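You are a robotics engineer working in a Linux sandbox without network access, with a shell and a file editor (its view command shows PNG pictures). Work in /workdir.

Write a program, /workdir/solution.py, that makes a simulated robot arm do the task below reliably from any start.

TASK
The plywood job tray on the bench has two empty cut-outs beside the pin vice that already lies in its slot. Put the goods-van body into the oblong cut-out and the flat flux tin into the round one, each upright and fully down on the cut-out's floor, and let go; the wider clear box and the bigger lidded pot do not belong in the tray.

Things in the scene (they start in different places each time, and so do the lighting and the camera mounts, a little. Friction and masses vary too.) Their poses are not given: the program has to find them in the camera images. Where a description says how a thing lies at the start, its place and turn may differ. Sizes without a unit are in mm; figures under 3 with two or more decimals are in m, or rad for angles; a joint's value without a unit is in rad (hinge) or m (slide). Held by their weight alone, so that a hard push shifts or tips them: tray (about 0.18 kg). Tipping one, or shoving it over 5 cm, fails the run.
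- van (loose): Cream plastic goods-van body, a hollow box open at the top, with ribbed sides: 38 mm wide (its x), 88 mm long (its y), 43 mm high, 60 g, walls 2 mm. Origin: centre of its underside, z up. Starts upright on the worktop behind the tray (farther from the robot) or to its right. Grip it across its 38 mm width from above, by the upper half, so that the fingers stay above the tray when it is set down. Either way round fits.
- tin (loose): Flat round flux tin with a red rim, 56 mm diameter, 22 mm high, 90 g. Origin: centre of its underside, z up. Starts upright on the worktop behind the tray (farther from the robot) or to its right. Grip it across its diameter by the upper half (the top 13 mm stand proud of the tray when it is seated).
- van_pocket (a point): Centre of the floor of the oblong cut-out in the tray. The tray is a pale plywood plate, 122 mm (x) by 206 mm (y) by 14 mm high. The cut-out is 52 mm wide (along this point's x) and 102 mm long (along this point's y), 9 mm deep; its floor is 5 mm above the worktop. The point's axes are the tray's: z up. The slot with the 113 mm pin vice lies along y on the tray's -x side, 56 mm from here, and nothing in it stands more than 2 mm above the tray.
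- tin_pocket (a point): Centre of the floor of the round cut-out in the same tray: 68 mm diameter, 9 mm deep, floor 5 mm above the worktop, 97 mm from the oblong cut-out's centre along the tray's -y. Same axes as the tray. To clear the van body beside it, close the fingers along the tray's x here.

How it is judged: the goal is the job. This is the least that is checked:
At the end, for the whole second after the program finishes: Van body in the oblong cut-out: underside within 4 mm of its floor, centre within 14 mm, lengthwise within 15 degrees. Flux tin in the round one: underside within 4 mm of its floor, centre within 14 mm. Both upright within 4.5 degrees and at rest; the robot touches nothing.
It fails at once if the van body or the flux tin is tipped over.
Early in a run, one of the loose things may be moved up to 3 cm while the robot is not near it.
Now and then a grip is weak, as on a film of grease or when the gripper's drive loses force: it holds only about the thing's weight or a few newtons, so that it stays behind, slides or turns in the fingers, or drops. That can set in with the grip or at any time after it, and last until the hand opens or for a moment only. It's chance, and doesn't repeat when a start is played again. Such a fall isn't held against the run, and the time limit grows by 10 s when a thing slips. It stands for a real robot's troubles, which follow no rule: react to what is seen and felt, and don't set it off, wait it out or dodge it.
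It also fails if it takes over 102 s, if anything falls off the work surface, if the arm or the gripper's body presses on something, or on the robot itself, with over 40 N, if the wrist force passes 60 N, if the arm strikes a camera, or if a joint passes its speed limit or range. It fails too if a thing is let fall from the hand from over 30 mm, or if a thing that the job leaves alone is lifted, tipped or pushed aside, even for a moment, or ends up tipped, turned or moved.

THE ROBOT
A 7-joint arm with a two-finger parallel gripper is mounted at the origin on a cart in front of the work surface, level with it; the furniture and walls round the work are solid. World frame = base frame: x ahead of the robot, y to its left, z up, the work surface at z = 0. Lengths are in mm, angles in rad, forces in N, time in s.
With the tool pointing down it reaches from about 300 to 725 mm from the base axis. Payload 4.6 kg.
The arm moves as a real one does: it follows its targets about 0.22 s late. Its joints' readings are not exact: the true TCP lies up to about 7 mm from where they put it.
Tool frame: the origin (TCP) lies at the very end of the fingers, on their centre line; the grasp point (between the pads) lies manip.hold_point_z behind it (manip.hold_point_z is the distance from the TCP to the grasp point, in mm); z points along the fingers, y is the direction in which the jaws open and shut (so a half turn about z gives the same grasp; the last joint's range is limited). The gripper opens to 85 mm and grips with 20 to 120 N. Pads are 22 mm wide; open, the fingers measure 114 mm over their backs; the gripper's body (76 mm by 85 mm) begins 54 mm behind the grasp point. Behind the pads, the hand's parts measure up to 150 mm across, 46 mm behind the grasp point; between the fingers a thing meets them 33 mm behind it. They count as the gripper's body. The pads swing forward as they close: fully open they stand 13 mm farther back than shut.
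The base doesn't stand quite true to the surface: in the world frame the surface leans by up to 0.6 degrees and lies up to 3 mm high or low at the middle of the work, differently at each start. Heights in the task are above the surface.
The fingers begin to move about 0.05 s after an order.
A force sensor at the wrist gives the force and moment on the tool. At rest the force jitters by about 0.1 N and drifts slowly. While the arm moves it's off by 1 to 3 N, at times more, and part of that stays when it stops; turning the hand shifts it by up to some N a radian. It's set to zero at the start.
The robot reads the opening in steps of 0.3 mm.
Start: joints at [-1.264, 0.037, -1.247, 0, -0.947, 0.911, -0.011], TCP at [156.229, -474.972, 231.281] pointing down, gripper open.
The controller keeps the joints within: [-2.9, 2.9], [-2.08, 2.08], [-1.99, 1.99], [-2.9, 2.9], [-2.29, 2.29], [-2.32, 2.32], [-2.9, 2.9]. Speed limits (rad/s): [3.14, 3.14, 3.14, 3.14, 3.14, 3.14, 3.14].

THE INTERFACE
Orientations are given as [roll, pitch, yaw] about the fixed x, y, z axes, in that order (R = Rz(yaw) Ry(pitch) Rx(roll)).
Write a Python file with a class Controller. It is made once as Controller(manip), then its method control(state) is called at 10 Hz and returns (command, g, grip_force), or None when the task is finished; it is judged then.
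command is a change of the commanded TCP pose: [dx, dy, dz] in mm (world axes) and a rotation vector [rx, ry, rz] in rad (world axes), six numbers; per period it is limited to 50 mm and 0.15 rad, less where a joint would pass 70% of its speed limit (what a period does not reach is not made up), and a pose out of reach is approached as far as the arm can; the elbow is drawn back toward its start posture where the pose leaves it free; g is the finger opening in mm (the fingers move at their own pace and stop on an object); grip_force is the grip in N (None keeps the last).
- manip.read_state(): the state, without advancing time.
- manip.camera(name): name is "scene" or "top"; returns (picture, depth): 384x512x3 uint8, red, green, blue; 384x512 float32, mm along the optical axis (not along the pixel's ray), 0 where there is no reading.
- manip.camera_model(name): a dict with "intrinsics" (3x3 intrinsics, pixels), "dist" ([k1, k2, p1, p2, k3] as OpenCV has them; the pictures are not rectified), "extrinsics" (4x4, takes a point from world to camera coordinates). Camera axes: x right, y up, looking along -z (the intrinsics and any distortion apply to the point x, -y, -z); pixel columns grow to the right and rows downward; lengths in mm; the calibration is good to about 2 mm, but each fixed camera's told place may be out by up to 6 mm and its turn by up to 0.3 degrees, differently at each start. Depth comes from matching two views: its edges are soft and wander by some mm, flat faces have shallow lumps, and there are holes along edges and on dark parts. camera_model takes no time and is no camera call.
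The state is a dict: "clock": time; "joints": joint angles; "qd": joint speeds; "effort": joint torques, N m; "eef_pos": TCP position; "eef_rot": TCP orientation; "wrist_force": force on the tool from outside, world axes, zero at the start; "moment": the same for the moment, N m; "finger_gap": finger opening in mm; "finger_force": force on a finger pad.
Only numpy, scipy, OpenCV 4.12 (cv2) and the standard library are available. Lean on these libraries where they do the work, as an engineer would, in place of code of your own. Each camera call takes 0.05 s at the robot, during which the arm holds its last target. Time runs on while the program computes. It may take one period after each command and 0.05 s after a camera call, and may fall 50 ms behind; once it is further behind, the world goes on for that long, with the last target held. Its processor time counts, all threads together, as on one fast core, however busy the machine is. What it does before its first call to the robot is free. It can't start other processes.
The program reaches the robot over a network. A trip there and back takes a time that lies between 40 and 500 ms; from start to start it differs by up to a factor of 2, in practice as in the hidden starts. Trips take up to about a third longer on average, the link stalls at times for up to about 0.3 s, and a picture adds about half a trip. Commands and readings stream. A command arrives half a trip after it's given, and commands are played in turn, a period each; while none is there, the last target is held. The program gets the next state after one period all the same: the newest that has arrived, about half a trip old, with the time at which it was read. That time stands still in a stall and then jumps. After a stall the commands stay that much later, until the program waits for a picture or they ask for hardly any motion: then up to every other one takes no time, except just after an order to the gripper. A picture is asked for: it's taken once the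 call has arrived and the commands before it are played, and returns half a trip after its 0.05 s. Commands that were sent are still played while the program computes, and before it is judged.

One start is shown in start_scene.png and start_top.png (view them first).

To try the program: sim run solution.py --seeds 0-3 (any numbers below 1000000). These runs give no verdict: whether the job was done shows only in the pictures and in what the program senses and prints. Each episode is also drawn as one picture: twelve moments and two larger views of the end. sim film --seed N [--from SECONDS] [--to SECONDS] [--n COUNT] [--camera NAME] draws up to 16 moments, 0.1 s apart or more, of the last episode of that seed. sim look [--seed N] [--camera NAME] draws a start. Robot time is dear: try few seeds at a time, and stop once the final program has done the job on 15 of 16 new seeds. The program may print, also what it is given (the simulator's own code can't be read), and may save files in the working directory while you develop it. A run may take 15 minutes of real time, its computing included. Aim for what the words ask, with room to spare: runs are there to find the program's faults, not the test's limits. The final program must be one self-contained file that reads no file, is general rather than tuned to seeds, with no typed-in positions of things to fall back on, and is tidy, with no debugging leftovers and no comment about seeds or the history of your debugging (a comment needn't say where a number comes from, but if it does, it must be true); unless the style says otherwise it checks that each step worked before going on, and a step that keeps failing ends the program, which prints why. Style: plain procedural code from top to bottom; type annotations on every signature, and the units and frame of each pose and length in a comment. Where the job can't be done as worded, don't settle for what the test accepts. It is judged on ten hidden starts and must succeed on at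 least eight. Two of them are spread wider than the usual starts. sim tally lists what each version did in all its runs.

View /workdir/start_scene.png

View /workdir/start_top.png

```bash
cd /workdir; ls -la; sim --help; sim run --help; sim film --help; sim look --help; python3 -V; nproc
```

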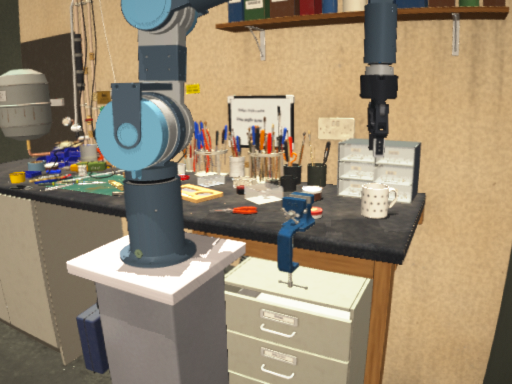

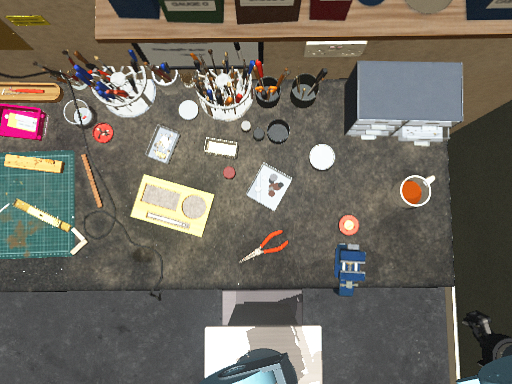

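```text
total 628
drwxr-xr-x  3 agent agent   4096 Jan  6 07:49 .
drwxr-xr-x 23 root  root    4096 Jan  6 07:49 ..
drwxr-xr-x  2 agent agent   4096 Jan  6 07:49 pics
-rw-r--r--  1 agent agent 274474 Jan  1  1970 start_scene.png
-rw-r--r--  1 agent agent 349540 Jan  1  1970 start_top.png
usage: sim [-h] {run,look,film,tally} ...

positional arguments:
  {run,look,film,tally}

options:
  -h, --help            show this help message and exit
usage: sim run [-h] [--seeds SEEDS] [--film] program

positional arguments:
  program

options:
  -h, --help     show this help message and exit
  --seeds SEEDS
  --film
usage: sim film [-h] [--seed SEED] [--from START] [--to STOP] [--n N]
                [--camera CAMERA]

options:
  -h, --help       show this help message and exit
  --seed SEED
  --from START
  --to STOP
  --n N
  --camera CAMERA
usage: sim look [-h] [--seed SEED] [--camera CAMERA]

options:
  -h, --help       show this help message and exit
  --seed SEED
  --camera CAMERA
Python 3.13.15
4
```

```bash
cd /workdir; mkdir -p data; cat > cap.py <<'E'
import numpy as np, pickle, glob
class Controller:
    def __init__(s, m):
        s.m=m
    def control(s, st):
        m=s.m
        d={'st':st,'hp':m.hold_point_z}
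        for c in ('top','scene'):
            d[c]=m.camera(c); d[c+'_m']=m.camera_model(c)
        d['top2']=m.camera('top')
        d['st2']=m.read_state()
        n=len(glob.glob('/workdir/data/c*.pkl'))
        pickle.dump(d,open('/workdir/data/c%02d.pkl'%n,'wb'))
        if n==0: print(st, d['st2'], d['hp'], d['top_m'], d['scene_m'], [a for a in dir(m) if a[0]!='_'])
        return None
E
time sim run cap.py --seeds 0-7; ls data pics
```

```text
seed 0: ran (2.17 s)
  peaks (forces smoothed over 0.04 s; joint_speed as a share of its limit): {'wrist_N': 0.04, 'joint_speed': 0.0}
seed 1: ran (2.39 s)
  peaks (forces smoothed over 0.04 s; joint_speed as a share of its limit): {'wrist_N': 0.04, 'joint_speed': 0.0}
seed 2: ran (2.34 s)
  peaks (forces smoothed over 0.04 s; joint_speed as a share of its limit): {'wrist_N': 0.03, 'joint_speed': 0.0}
  printed:
    {'clock': 0.0, 'joints': array([-1.26428790e+00,  3.71845520e-02, -1.24702870e+00,  6.03639672e-05,
           -9.47193500e-01,  9.10705193e-01, -1.12984567e-02]), 'qd': array([ 0.00104356,  0.000637  ,  0.00167672, -0.00135714,  0.00111186,
            0.00097342,  0.0005029 ]), 'effort': array([-2.55035869e-01, -5.03777047e+01,  5.25779154e+01, -2.44935427e+00,
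            5.27246556e+00,  3.41629665e-02, -4.12495464e-03]), 'eef_pos': array([ 156.21806405, -474.82284022,  231.10382133]), 'eef_rot': array([-3.14152891e+00,  5.18604292e-04, -1.25300625e+00]), 'wrist_force': array([0., 0., 0.]), 'moment': array([ 0.00112548,  0.00587169, -0.00319794]), 'finger_force': 0.0, 'finger_gap': 85.43999999999998} {'clock': 0.9417, 'joints': array([-1.26430205e+00,  3.71797068e-02, -1.24690448e+00,  5.47299043e-05,
           -9.47193495e-01,  9.10691100e-01, -1.13021873e-02]), 'qd': array([0.00060906, 0.00015534, 0.00023563, 0.00066879, 0.00058216,
           0.0006238 , 0.00021336]), 'effort': array([-2.09956797e-01, -5.03575147e+01,  5.26105875e+01, -2.44097123e+00,
            5.26879901e+00,  5.84354409e-02,  7.22955657e-03]), 'eef_pos': array([ 156.22329101, -474.87149395,  231.16709228]), 'eef_rot': array([-3.14153592e+00,  3.75509063e-04, -1.25301826e+00]), 'wrist_force': array([-0.03728157,  0.11339006,  0.0029652 ]), 'moment': array([-0.00063001,  0.00853295,  0.00521159]), 'finger_force': 0.0, 'finger_gap': 85.43999999999998} 18.700000000000003 {'intrinsics': array([[481.22688227,   0.        , 259.54653585],
           [  0.        , 481.22688227, 189.95756495],
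           [  0.        ,   0.        ,   1.        ]]), 'dist': array([0.02530811, 0.        , 0.        , 0.        , 0.        ]), 'extrinsics': array([[-2.93648835e-02, -9.99494449e-01, -1.21881384e-02,
             3.38398811e+01],
           [ 9.96227589e-01, -3.02606901e-02,  8.13319246e-02,
            -5.02543047e+02],
           [-8.16596287e-02, -9.75385720e-03,  9.96612546e-01,
            -1.33610864e+03],
           [ 0.00000000e+00,  0.00000000e+00,  0.00000000e+00,
             1.00000000e+00]])} {'intrinsics': array([[411.43441588,   0.        , 251.95200492],
           [  0.        , 411.43441588, 190.41413164],
           [  0.        ,   0.        ,   1.        ]]), 'dist': array([-0.14838256,  0.        ,  0.        ,  0.        ,  0.        ]), 'extrinsics': array([[ 4.76792230e-01, -8.79011670e-01, -2.76644361e-03,
            -2.37388747e+02],
           [ 2.02355061e-01,  1.06697373e-01,  9.73482460e-01,
            -1.34303698e+02],
           [-8.55407271e-01, -4.64708677e-01,  2.28744938e-01,
            -9.95057646e+02],
           [ 0.00000000e+00,  0.00000000e+00,  0.00000000e+00,
             1.00000000e+00]])} ['Unreachable', 'camera', 'camera_model', 'hold_point_z', 'read_state']
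seed 3: ran (2.67 s)
  peaks (forces smoothed over 0.04 s; joint_speed as a share of its limit): {'wrist_N': 0.07, 'joint_speed': 0.0}
seed 4: ran (2.52 s)
  peaks (forces smoothed over 0.04 s; joint_speed as a share of its limit): {'wrist_N': 0.07, 'joint_speed': 0.0}
seed 5: ran (2.38 s)
  peaks (forces smoothed over 0.04 s; joint_speed as a share of its limit): {'wrist_N': 0.05, 'joint_speed': 0.0}
seed 6: ran (2.24 s)
  peaks (forces smoothed over 0.04 s; joint_speed as a share of its limit): {'wrist_N': 0.03, 'joint_speed': 0.0}
seed 7: ran (2.36 s)
  peaks (forces smoothed over 0.04 s; joint_speed as a share of its limit): {'wrist_N': 0.03, 'joint_speed': 0.0}
8 run
data:
c00.pkl
c01.pkl
c02.pkl
c03.pkl
c04.pkl
c05.pkl
c06.pkl
c07.pkl

pics:

real	0m16.363s
user	0m0.040s
sys	0m0.004s
```

```bash
cd /workdir; python3 -c "import matplotlib" ; cat > viz.py <<'E'
import numpy as np, cv2, pickle, glob
def cloud(dep,m):
    K=m['intrinsics'];E=np.linalg.inv(m['extrinsics'])
    v,u=np.mgrid[:384,:512]
    n=cv2.undistortPoints(np.stack([u,v],-1).reshape(-1,1,2).astype(float),K,m['dist']).reshape(384,512,2)
    P=np.stack([n[...,0]*dep,-n[...,1]*dep,-dep],-1)
    return P@E[:3,:3].T+E[:3,3]
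if __name__=='__main__':
  rows=[]
  for f in sorted(glob.glob('data/c*.pkl')):
    d=pickle.load(open(f,'rb'));im,dep=d['top'];P=cloud(dep,d['top_m'])
    print(np.linalg.inv(d['top_m']['extrinsics'])[:3,3], d['top_m']['intrinsics'][0,0])
    z=cv2.applyColorMap(np.clip((P[...,2]+10)/70*255,0,255).astype(np.uint8),cv2.COLORMAP_TURBO);z[dep==0]=0
    r=np.hstack([im[90:290,90:370,::-1],z[90:290,90:370]])
    rows.append(cv2.resize(r,None,fx=3,fy=3,interpolation=cv2.INTER_NEAREST))
  for i in range(0,8,2): cv2.imwrite('pics/a%d.png'%i,np.vstack(rows[i:i+2]))
E
python3 viz.py
```

View /workdir/pics/a0.png

View /workdir/pics/a2.png

View /workdir/pics/a4.png

View /workdir/pics/a6.png

```text
[ 392.53481689    5.58326097 1372.86787118] 481.2268822705319
[ 396.63209554   10.74995745 1365.21526131] 481.2268822705319
[ 419.8169578    23.37261361 1345.46502848] 481.2268822705319
[ 409.13696721   25.80111938 1352.08358332] 481.2268822705319
[ 385.54425169    9.24637016 1370.58928855] 481.2268822705319
[ 418.75737894   23.21185131 1344.94401719] 481.2268822705319
[ 4.02862728e+02 -8.61529709e-02  1.37549946e+03] 481.2268822705319
[ 403.70978791   20.66289109 1342.56894566] 481.2268822705319
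Traceback (most recent call last):
  File "<string>", line 1, in <module>
    import matplotlib
ModuleNotFoundError: No module named 'matplotlib'
```

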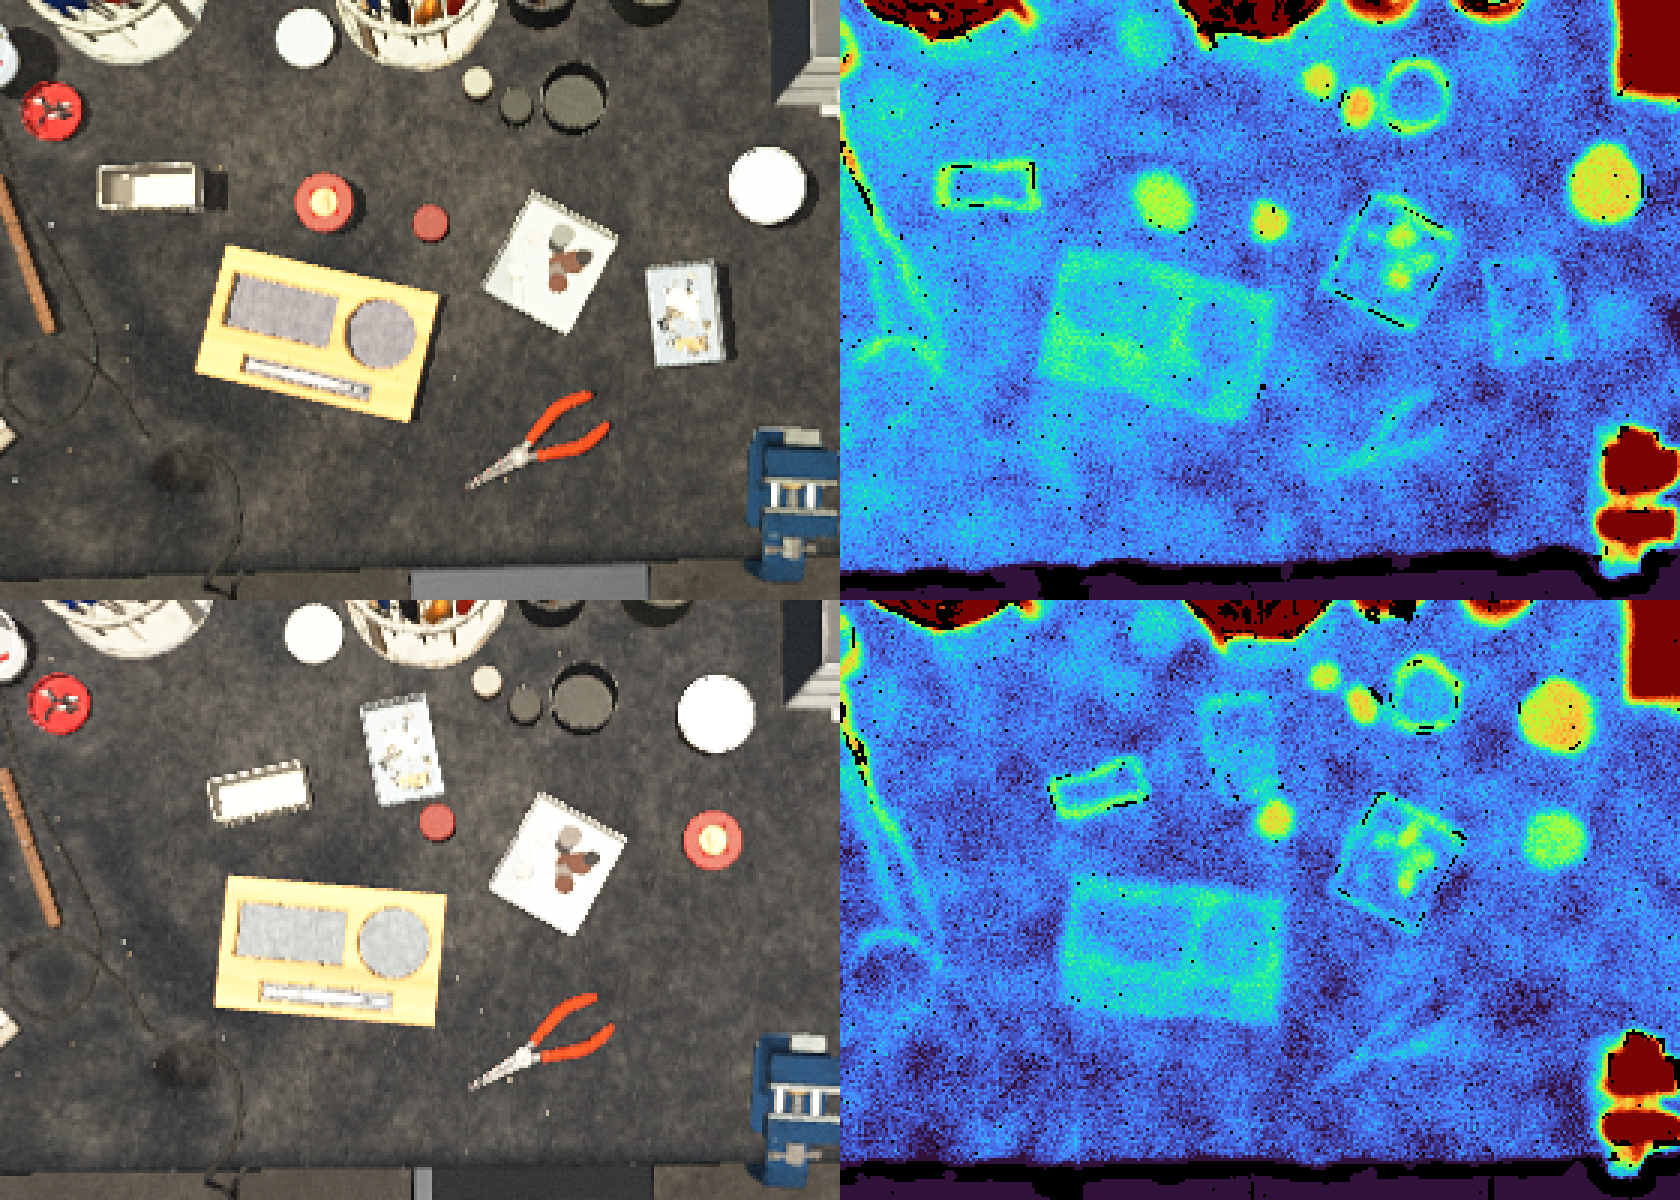

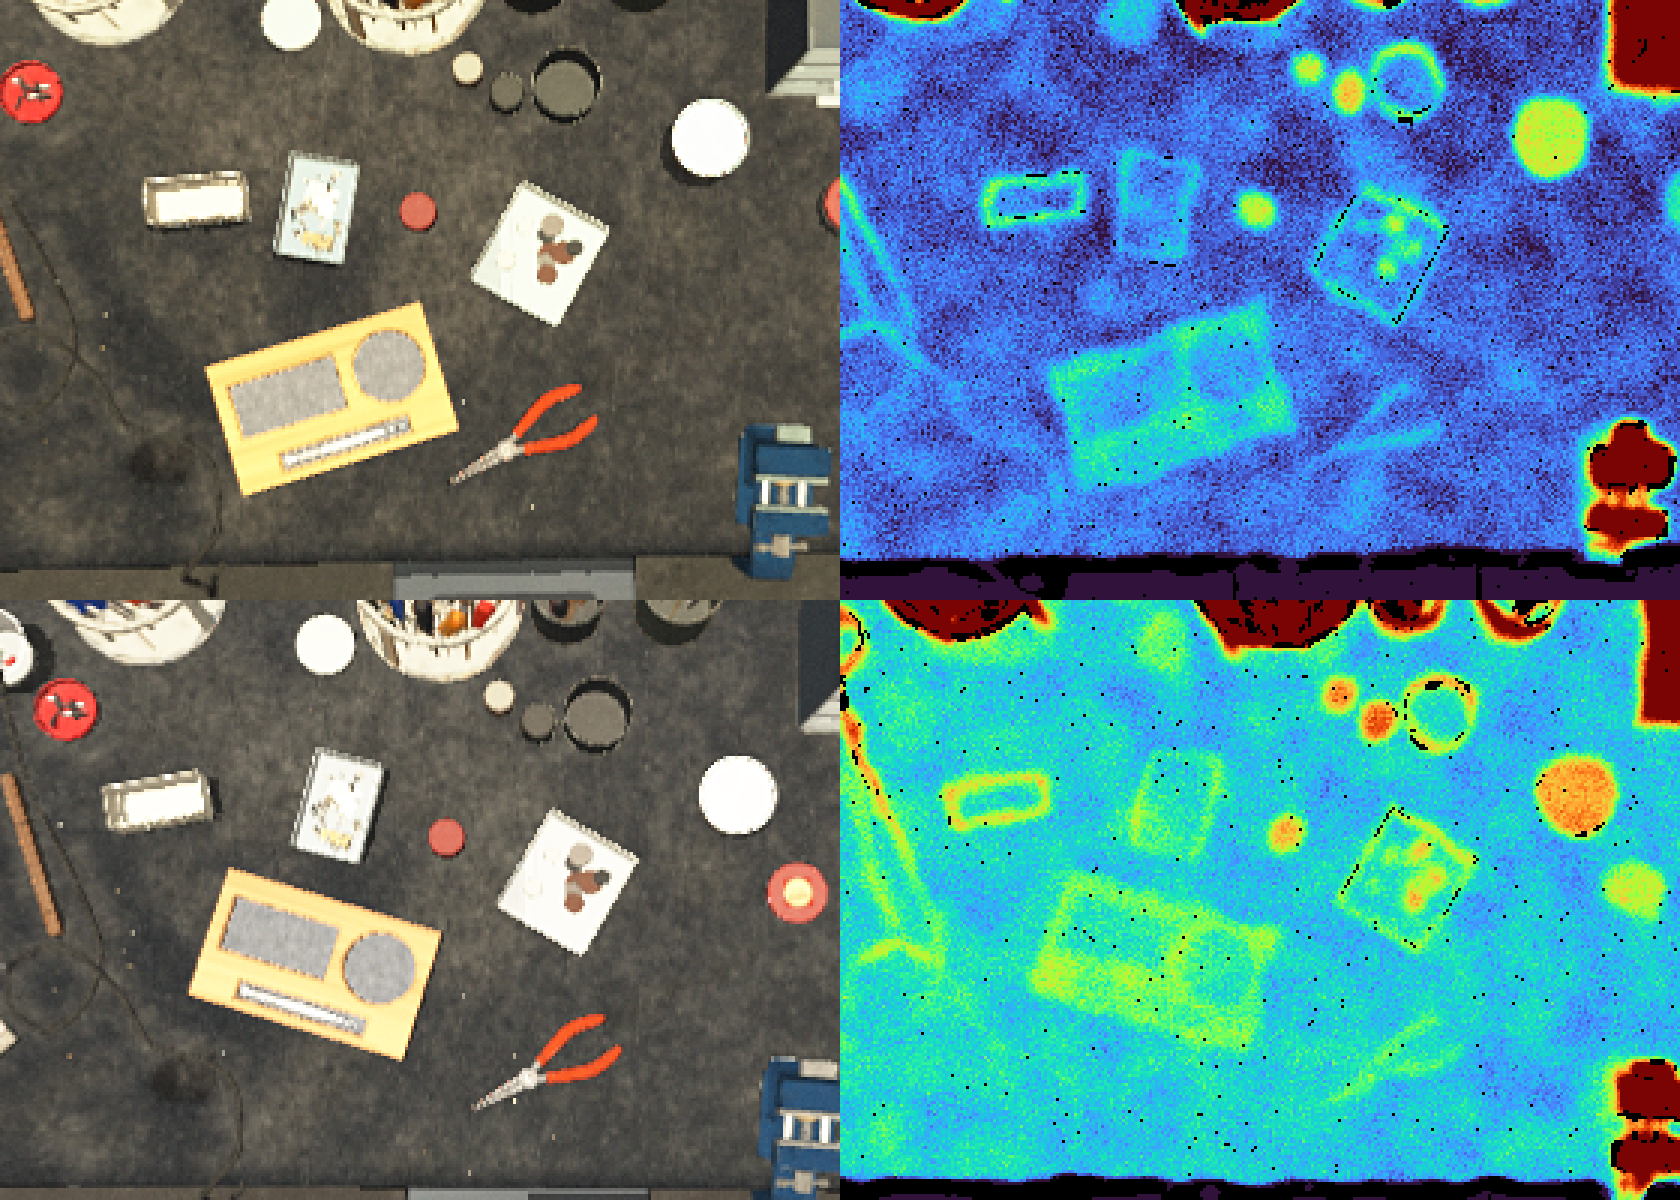

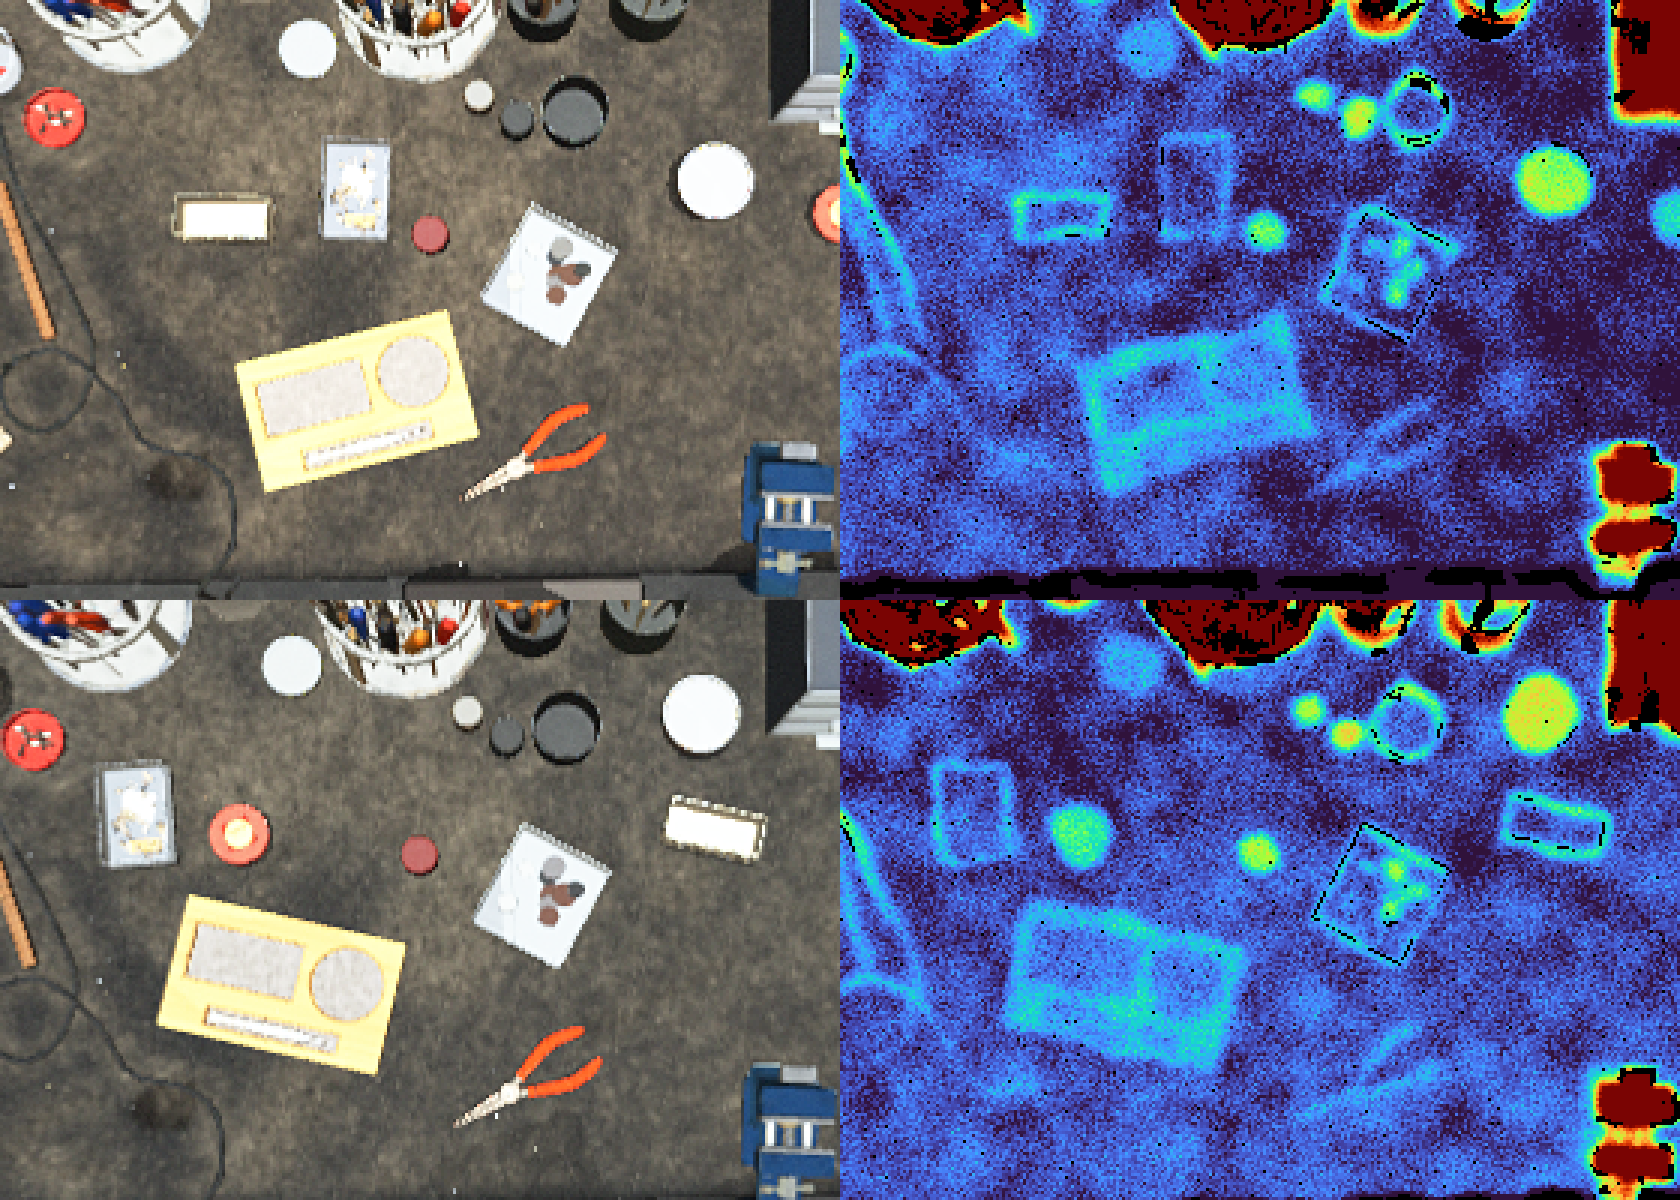

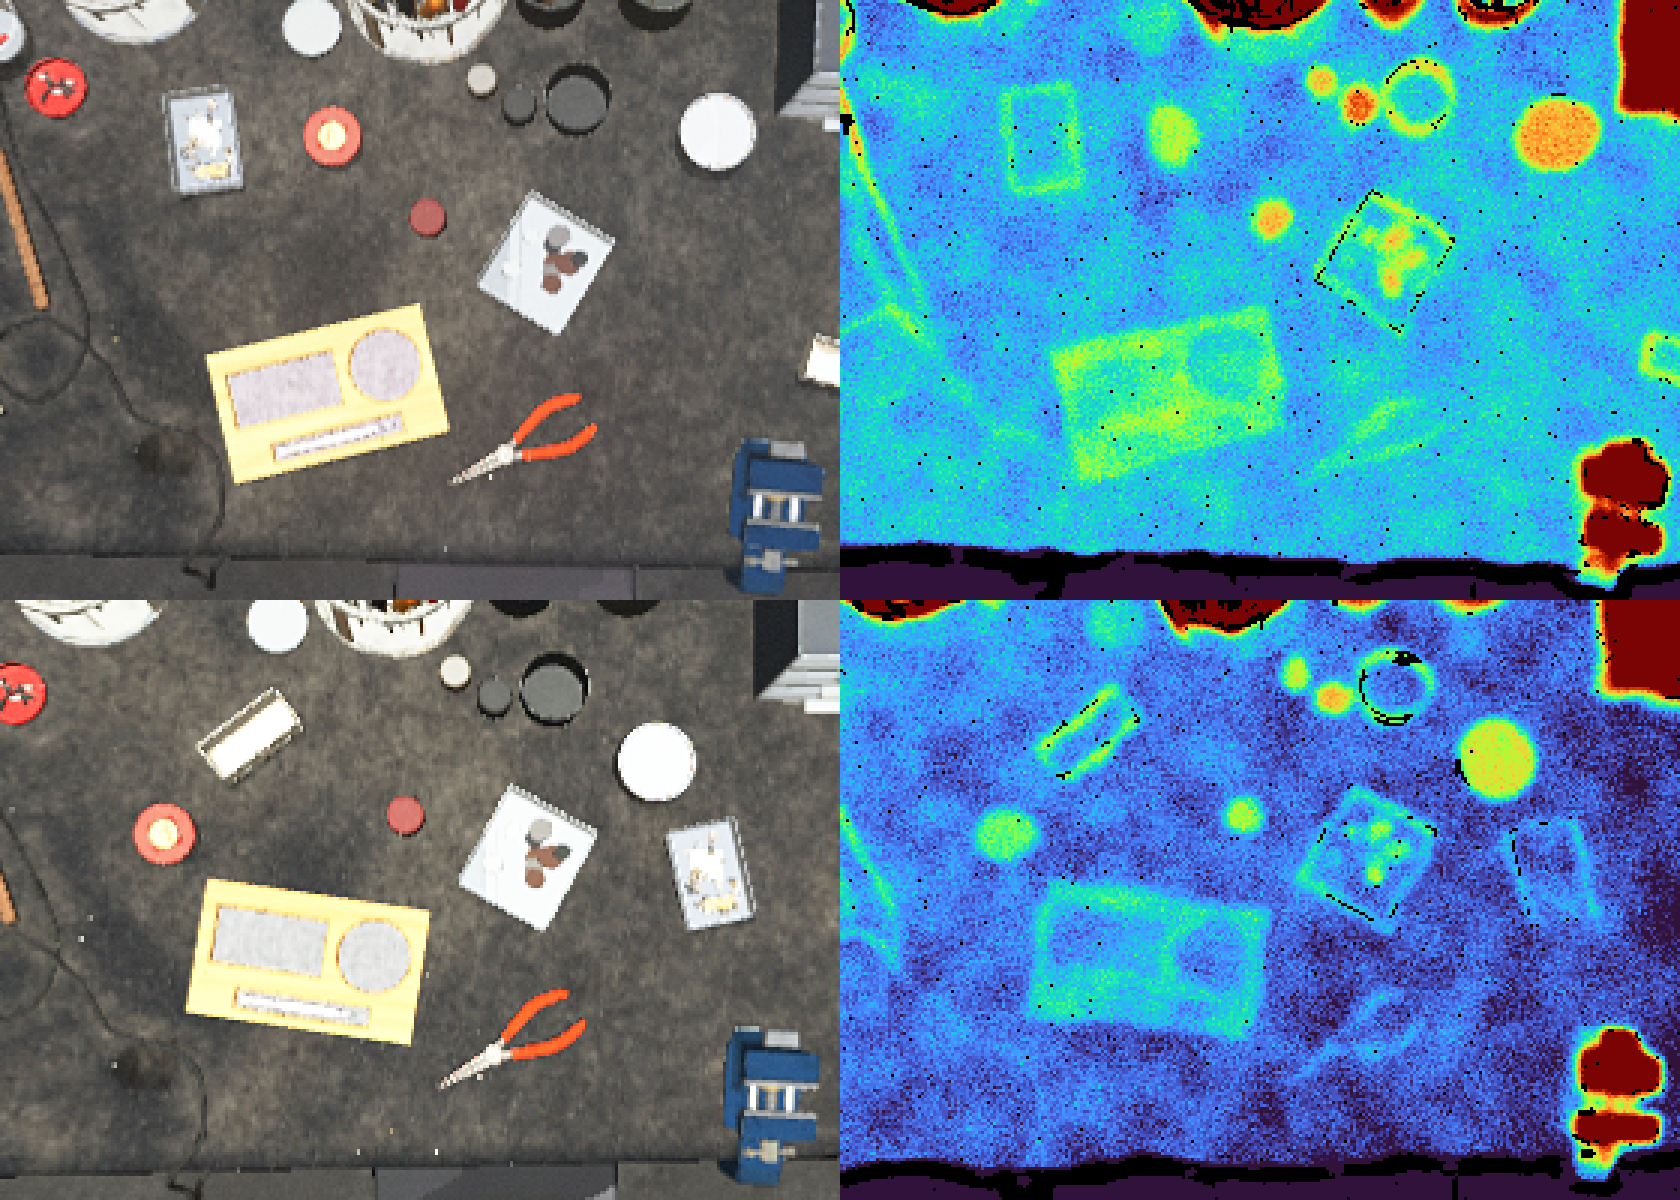

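```bash
cd /workdir; cat > z.py <<'E'
from viz import *
V=[(150,187),(258,192),(195,200),(157,200),(222,217),(716,228),(850,362),(250,134)]
T=[(324,202),(712,240),(853,203),(797,292),(842,213),(239,233),(332,136),(164,233)]
R=[(318,332),(330,350),(332,397),(315,363),(357,400),(281,383),(327,393),(307,360)]
out=[]
for i in range(8):
    d=pickle.load(open('data/c%02d.pkl'%i,'rb'));im,dep=d['top']
    def c(p,w,h,s):
        u,v=90+p[0]//3,90+p[1]//3
        return cv2.resize(im[v-h:v+h,u-w:u+w,::-1],None,fx=s,fy=s,interpolation=cv2.INTER_NEAREST)
    out.append(np.hstack([c(V[i],24,18,8),c(T[i],14,18,8)]))
    u,v=90+T[i][0]//3,90+T[i][1]//3; print(im[v,u],im[v,u+7], im[90+R[i][1]//3+3,90+R[i][0]//3], np.abs(d['top'][0].astype(int)-d['top2'][0]).mean(), np.median(np.abs(dep-d['top2'][1])))
cv2.imwrite('pics/z.png',np.vstack([np.hstack(out[i:i+2]) for i in range(0,8,2)]))
d=pickle.load(open('data/c00.pkl','rb'));P=cloud(d['top'][1],d['top_m'])
for n,p in dict(tray=R[0],van=V[0],tin=T[0]).items(): print(n,P[90+p[1]//3,90+p[0]//3])
E
python3 z.py
cat > ex1.py <<'E'
import numpy as np, pickle, cv2
from scipy.spatial.transform import Rotation as Ro
def ori(yaw,tilt=0): return Ro.from_euler('z',yaw)*Ro.from_euler('y',tilt)*Ro.from_euler('x',np.pi)
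class Controller:
    def __init__(s,m): s.m=m; s.gen=None; s.log=[]; s.pics=[]
    def control(s,st):
        s.st=st
        if s.gen is None:
            s.p=st['eef_pos'].copy(); s.R=Ro.from_euler('xyz',st['eef_rot']); s.g=85; s.gen=s.run()
        s.log.append((dict(st),s.p.copy(),s.R.as_rotvec(),s.g))
        try: c=next(s.gen)
        except StopIteration:
            pickle.dump((s.log,s.pics),open('/workdir/data/ex1.pkl','wb')); return None
        return c,s.g,40
    def step(s,p,R):
        c=np.r_[p-s.p,(R*s.R.inv()).as_rotvec()]; s.p=np.array(p,float); s.R=R; return c
    def move(s,p,R,v=300,w=1.0):
        p0,R0=s.p.copy(),s.R; d=np.array(p)-p0; r=(R*R0.inv()).as_rotvec()
        n=int(np.ceil(max(np.linalg.norm(d)/v,np.linalg.norm(r)/w,0.2)*1.5*10))
        for i in range(1,n+1):
            t=i/n;t=t*t*(3-2*t); yield s.step(p0+d*t,Ro.from_rotvec(r*t)*R0)
    def wait(s,n):
        for i in range(n): yield np.zeros(6)
    def pic(s):
        yield from s.wait(6)
        a=s.m.camera('top');b=s.m.camera('scene')
        s.pics.append((a,b,s.m.read_state(),s.m.camera_model('top'),s.m.camera_model('scene')))
    def run(s):
        yield from s.pic()
        s.g=0
        yield from s.move([400,-150,200],ori(-np.pi/2))
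        yield from s.move([420,170,60],ori(-np.pi/2))
        yield from s.pic()
        for t in (-0.35,-0.6):
            yield from s.move([420,170,40],ori(-np.pi/2,t))
            yield from s.pic()
        s.g=40
        yield from s.wait(5)
        yield from s.pic()
        s.g=0
        yield from s.move([420,170,30],ori(-np.pi/2))
        yield from s.wait(10)
        f0=s.st['wrist_force'].copy()
        while s.st['wrist_force'][2]-f0[2]<6 and s.p[2]>-15:
            yield s.step(s.p-[0,0,0.4],s.R)
        yield from s.wait(10)
        yield from s.move([420,170,60],ori(-np.pi/2))
        s.g=85
        yield from s.wait(10)
        yield from s.pic()
E
sim run ex1.py --seeds 0; ls pics
```

View /workdir/pics/z.png

```text
[254 243 175] [237 137 111] [188 182 176] 2.1486392550998263 3.7409668
[255 253 208] [240 144 123] [210 213 209] 2.1117112901475696 3.7029114
[254 244 167] [238 130 102] [205 196 181] 2.147093031141493 3.6647034
[254 248 188] [236 137 117] [194 192 190] 2.107640584309896 3.5628662
[255 253 197] [253 171 134] [246 243 239] 2.111724853515625 3.6627808
[254 254 216] [251 158 133] [232 231 227] 2.1327616373697915 3.5164795
[254 255 233] [244 150 130] [228 220 229] 2.134614732530382 3.706665
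[255 255 230] [250 157 134] [221 223 226] 2.105010986328125 3.6747131
tray [481.1765907  200.38738581   8.51094182]
van [624.49847954 359.29518229   4.83054202]
tin [601.72737009 190.04366428  25.29982361]
seed 0: ran (21.21 s)
  peaks (forces smoothed over 0.04 s; joint_speed as a share of its limit): {'wrist_N': 37.52, 'joint_speed': 0.28}
seed 0 drawn, picture: /workdir/pics/film_9_0.png
1 run
a0.png
a2.png
a4.png
a6.png
film_9_0.png
z.png
```

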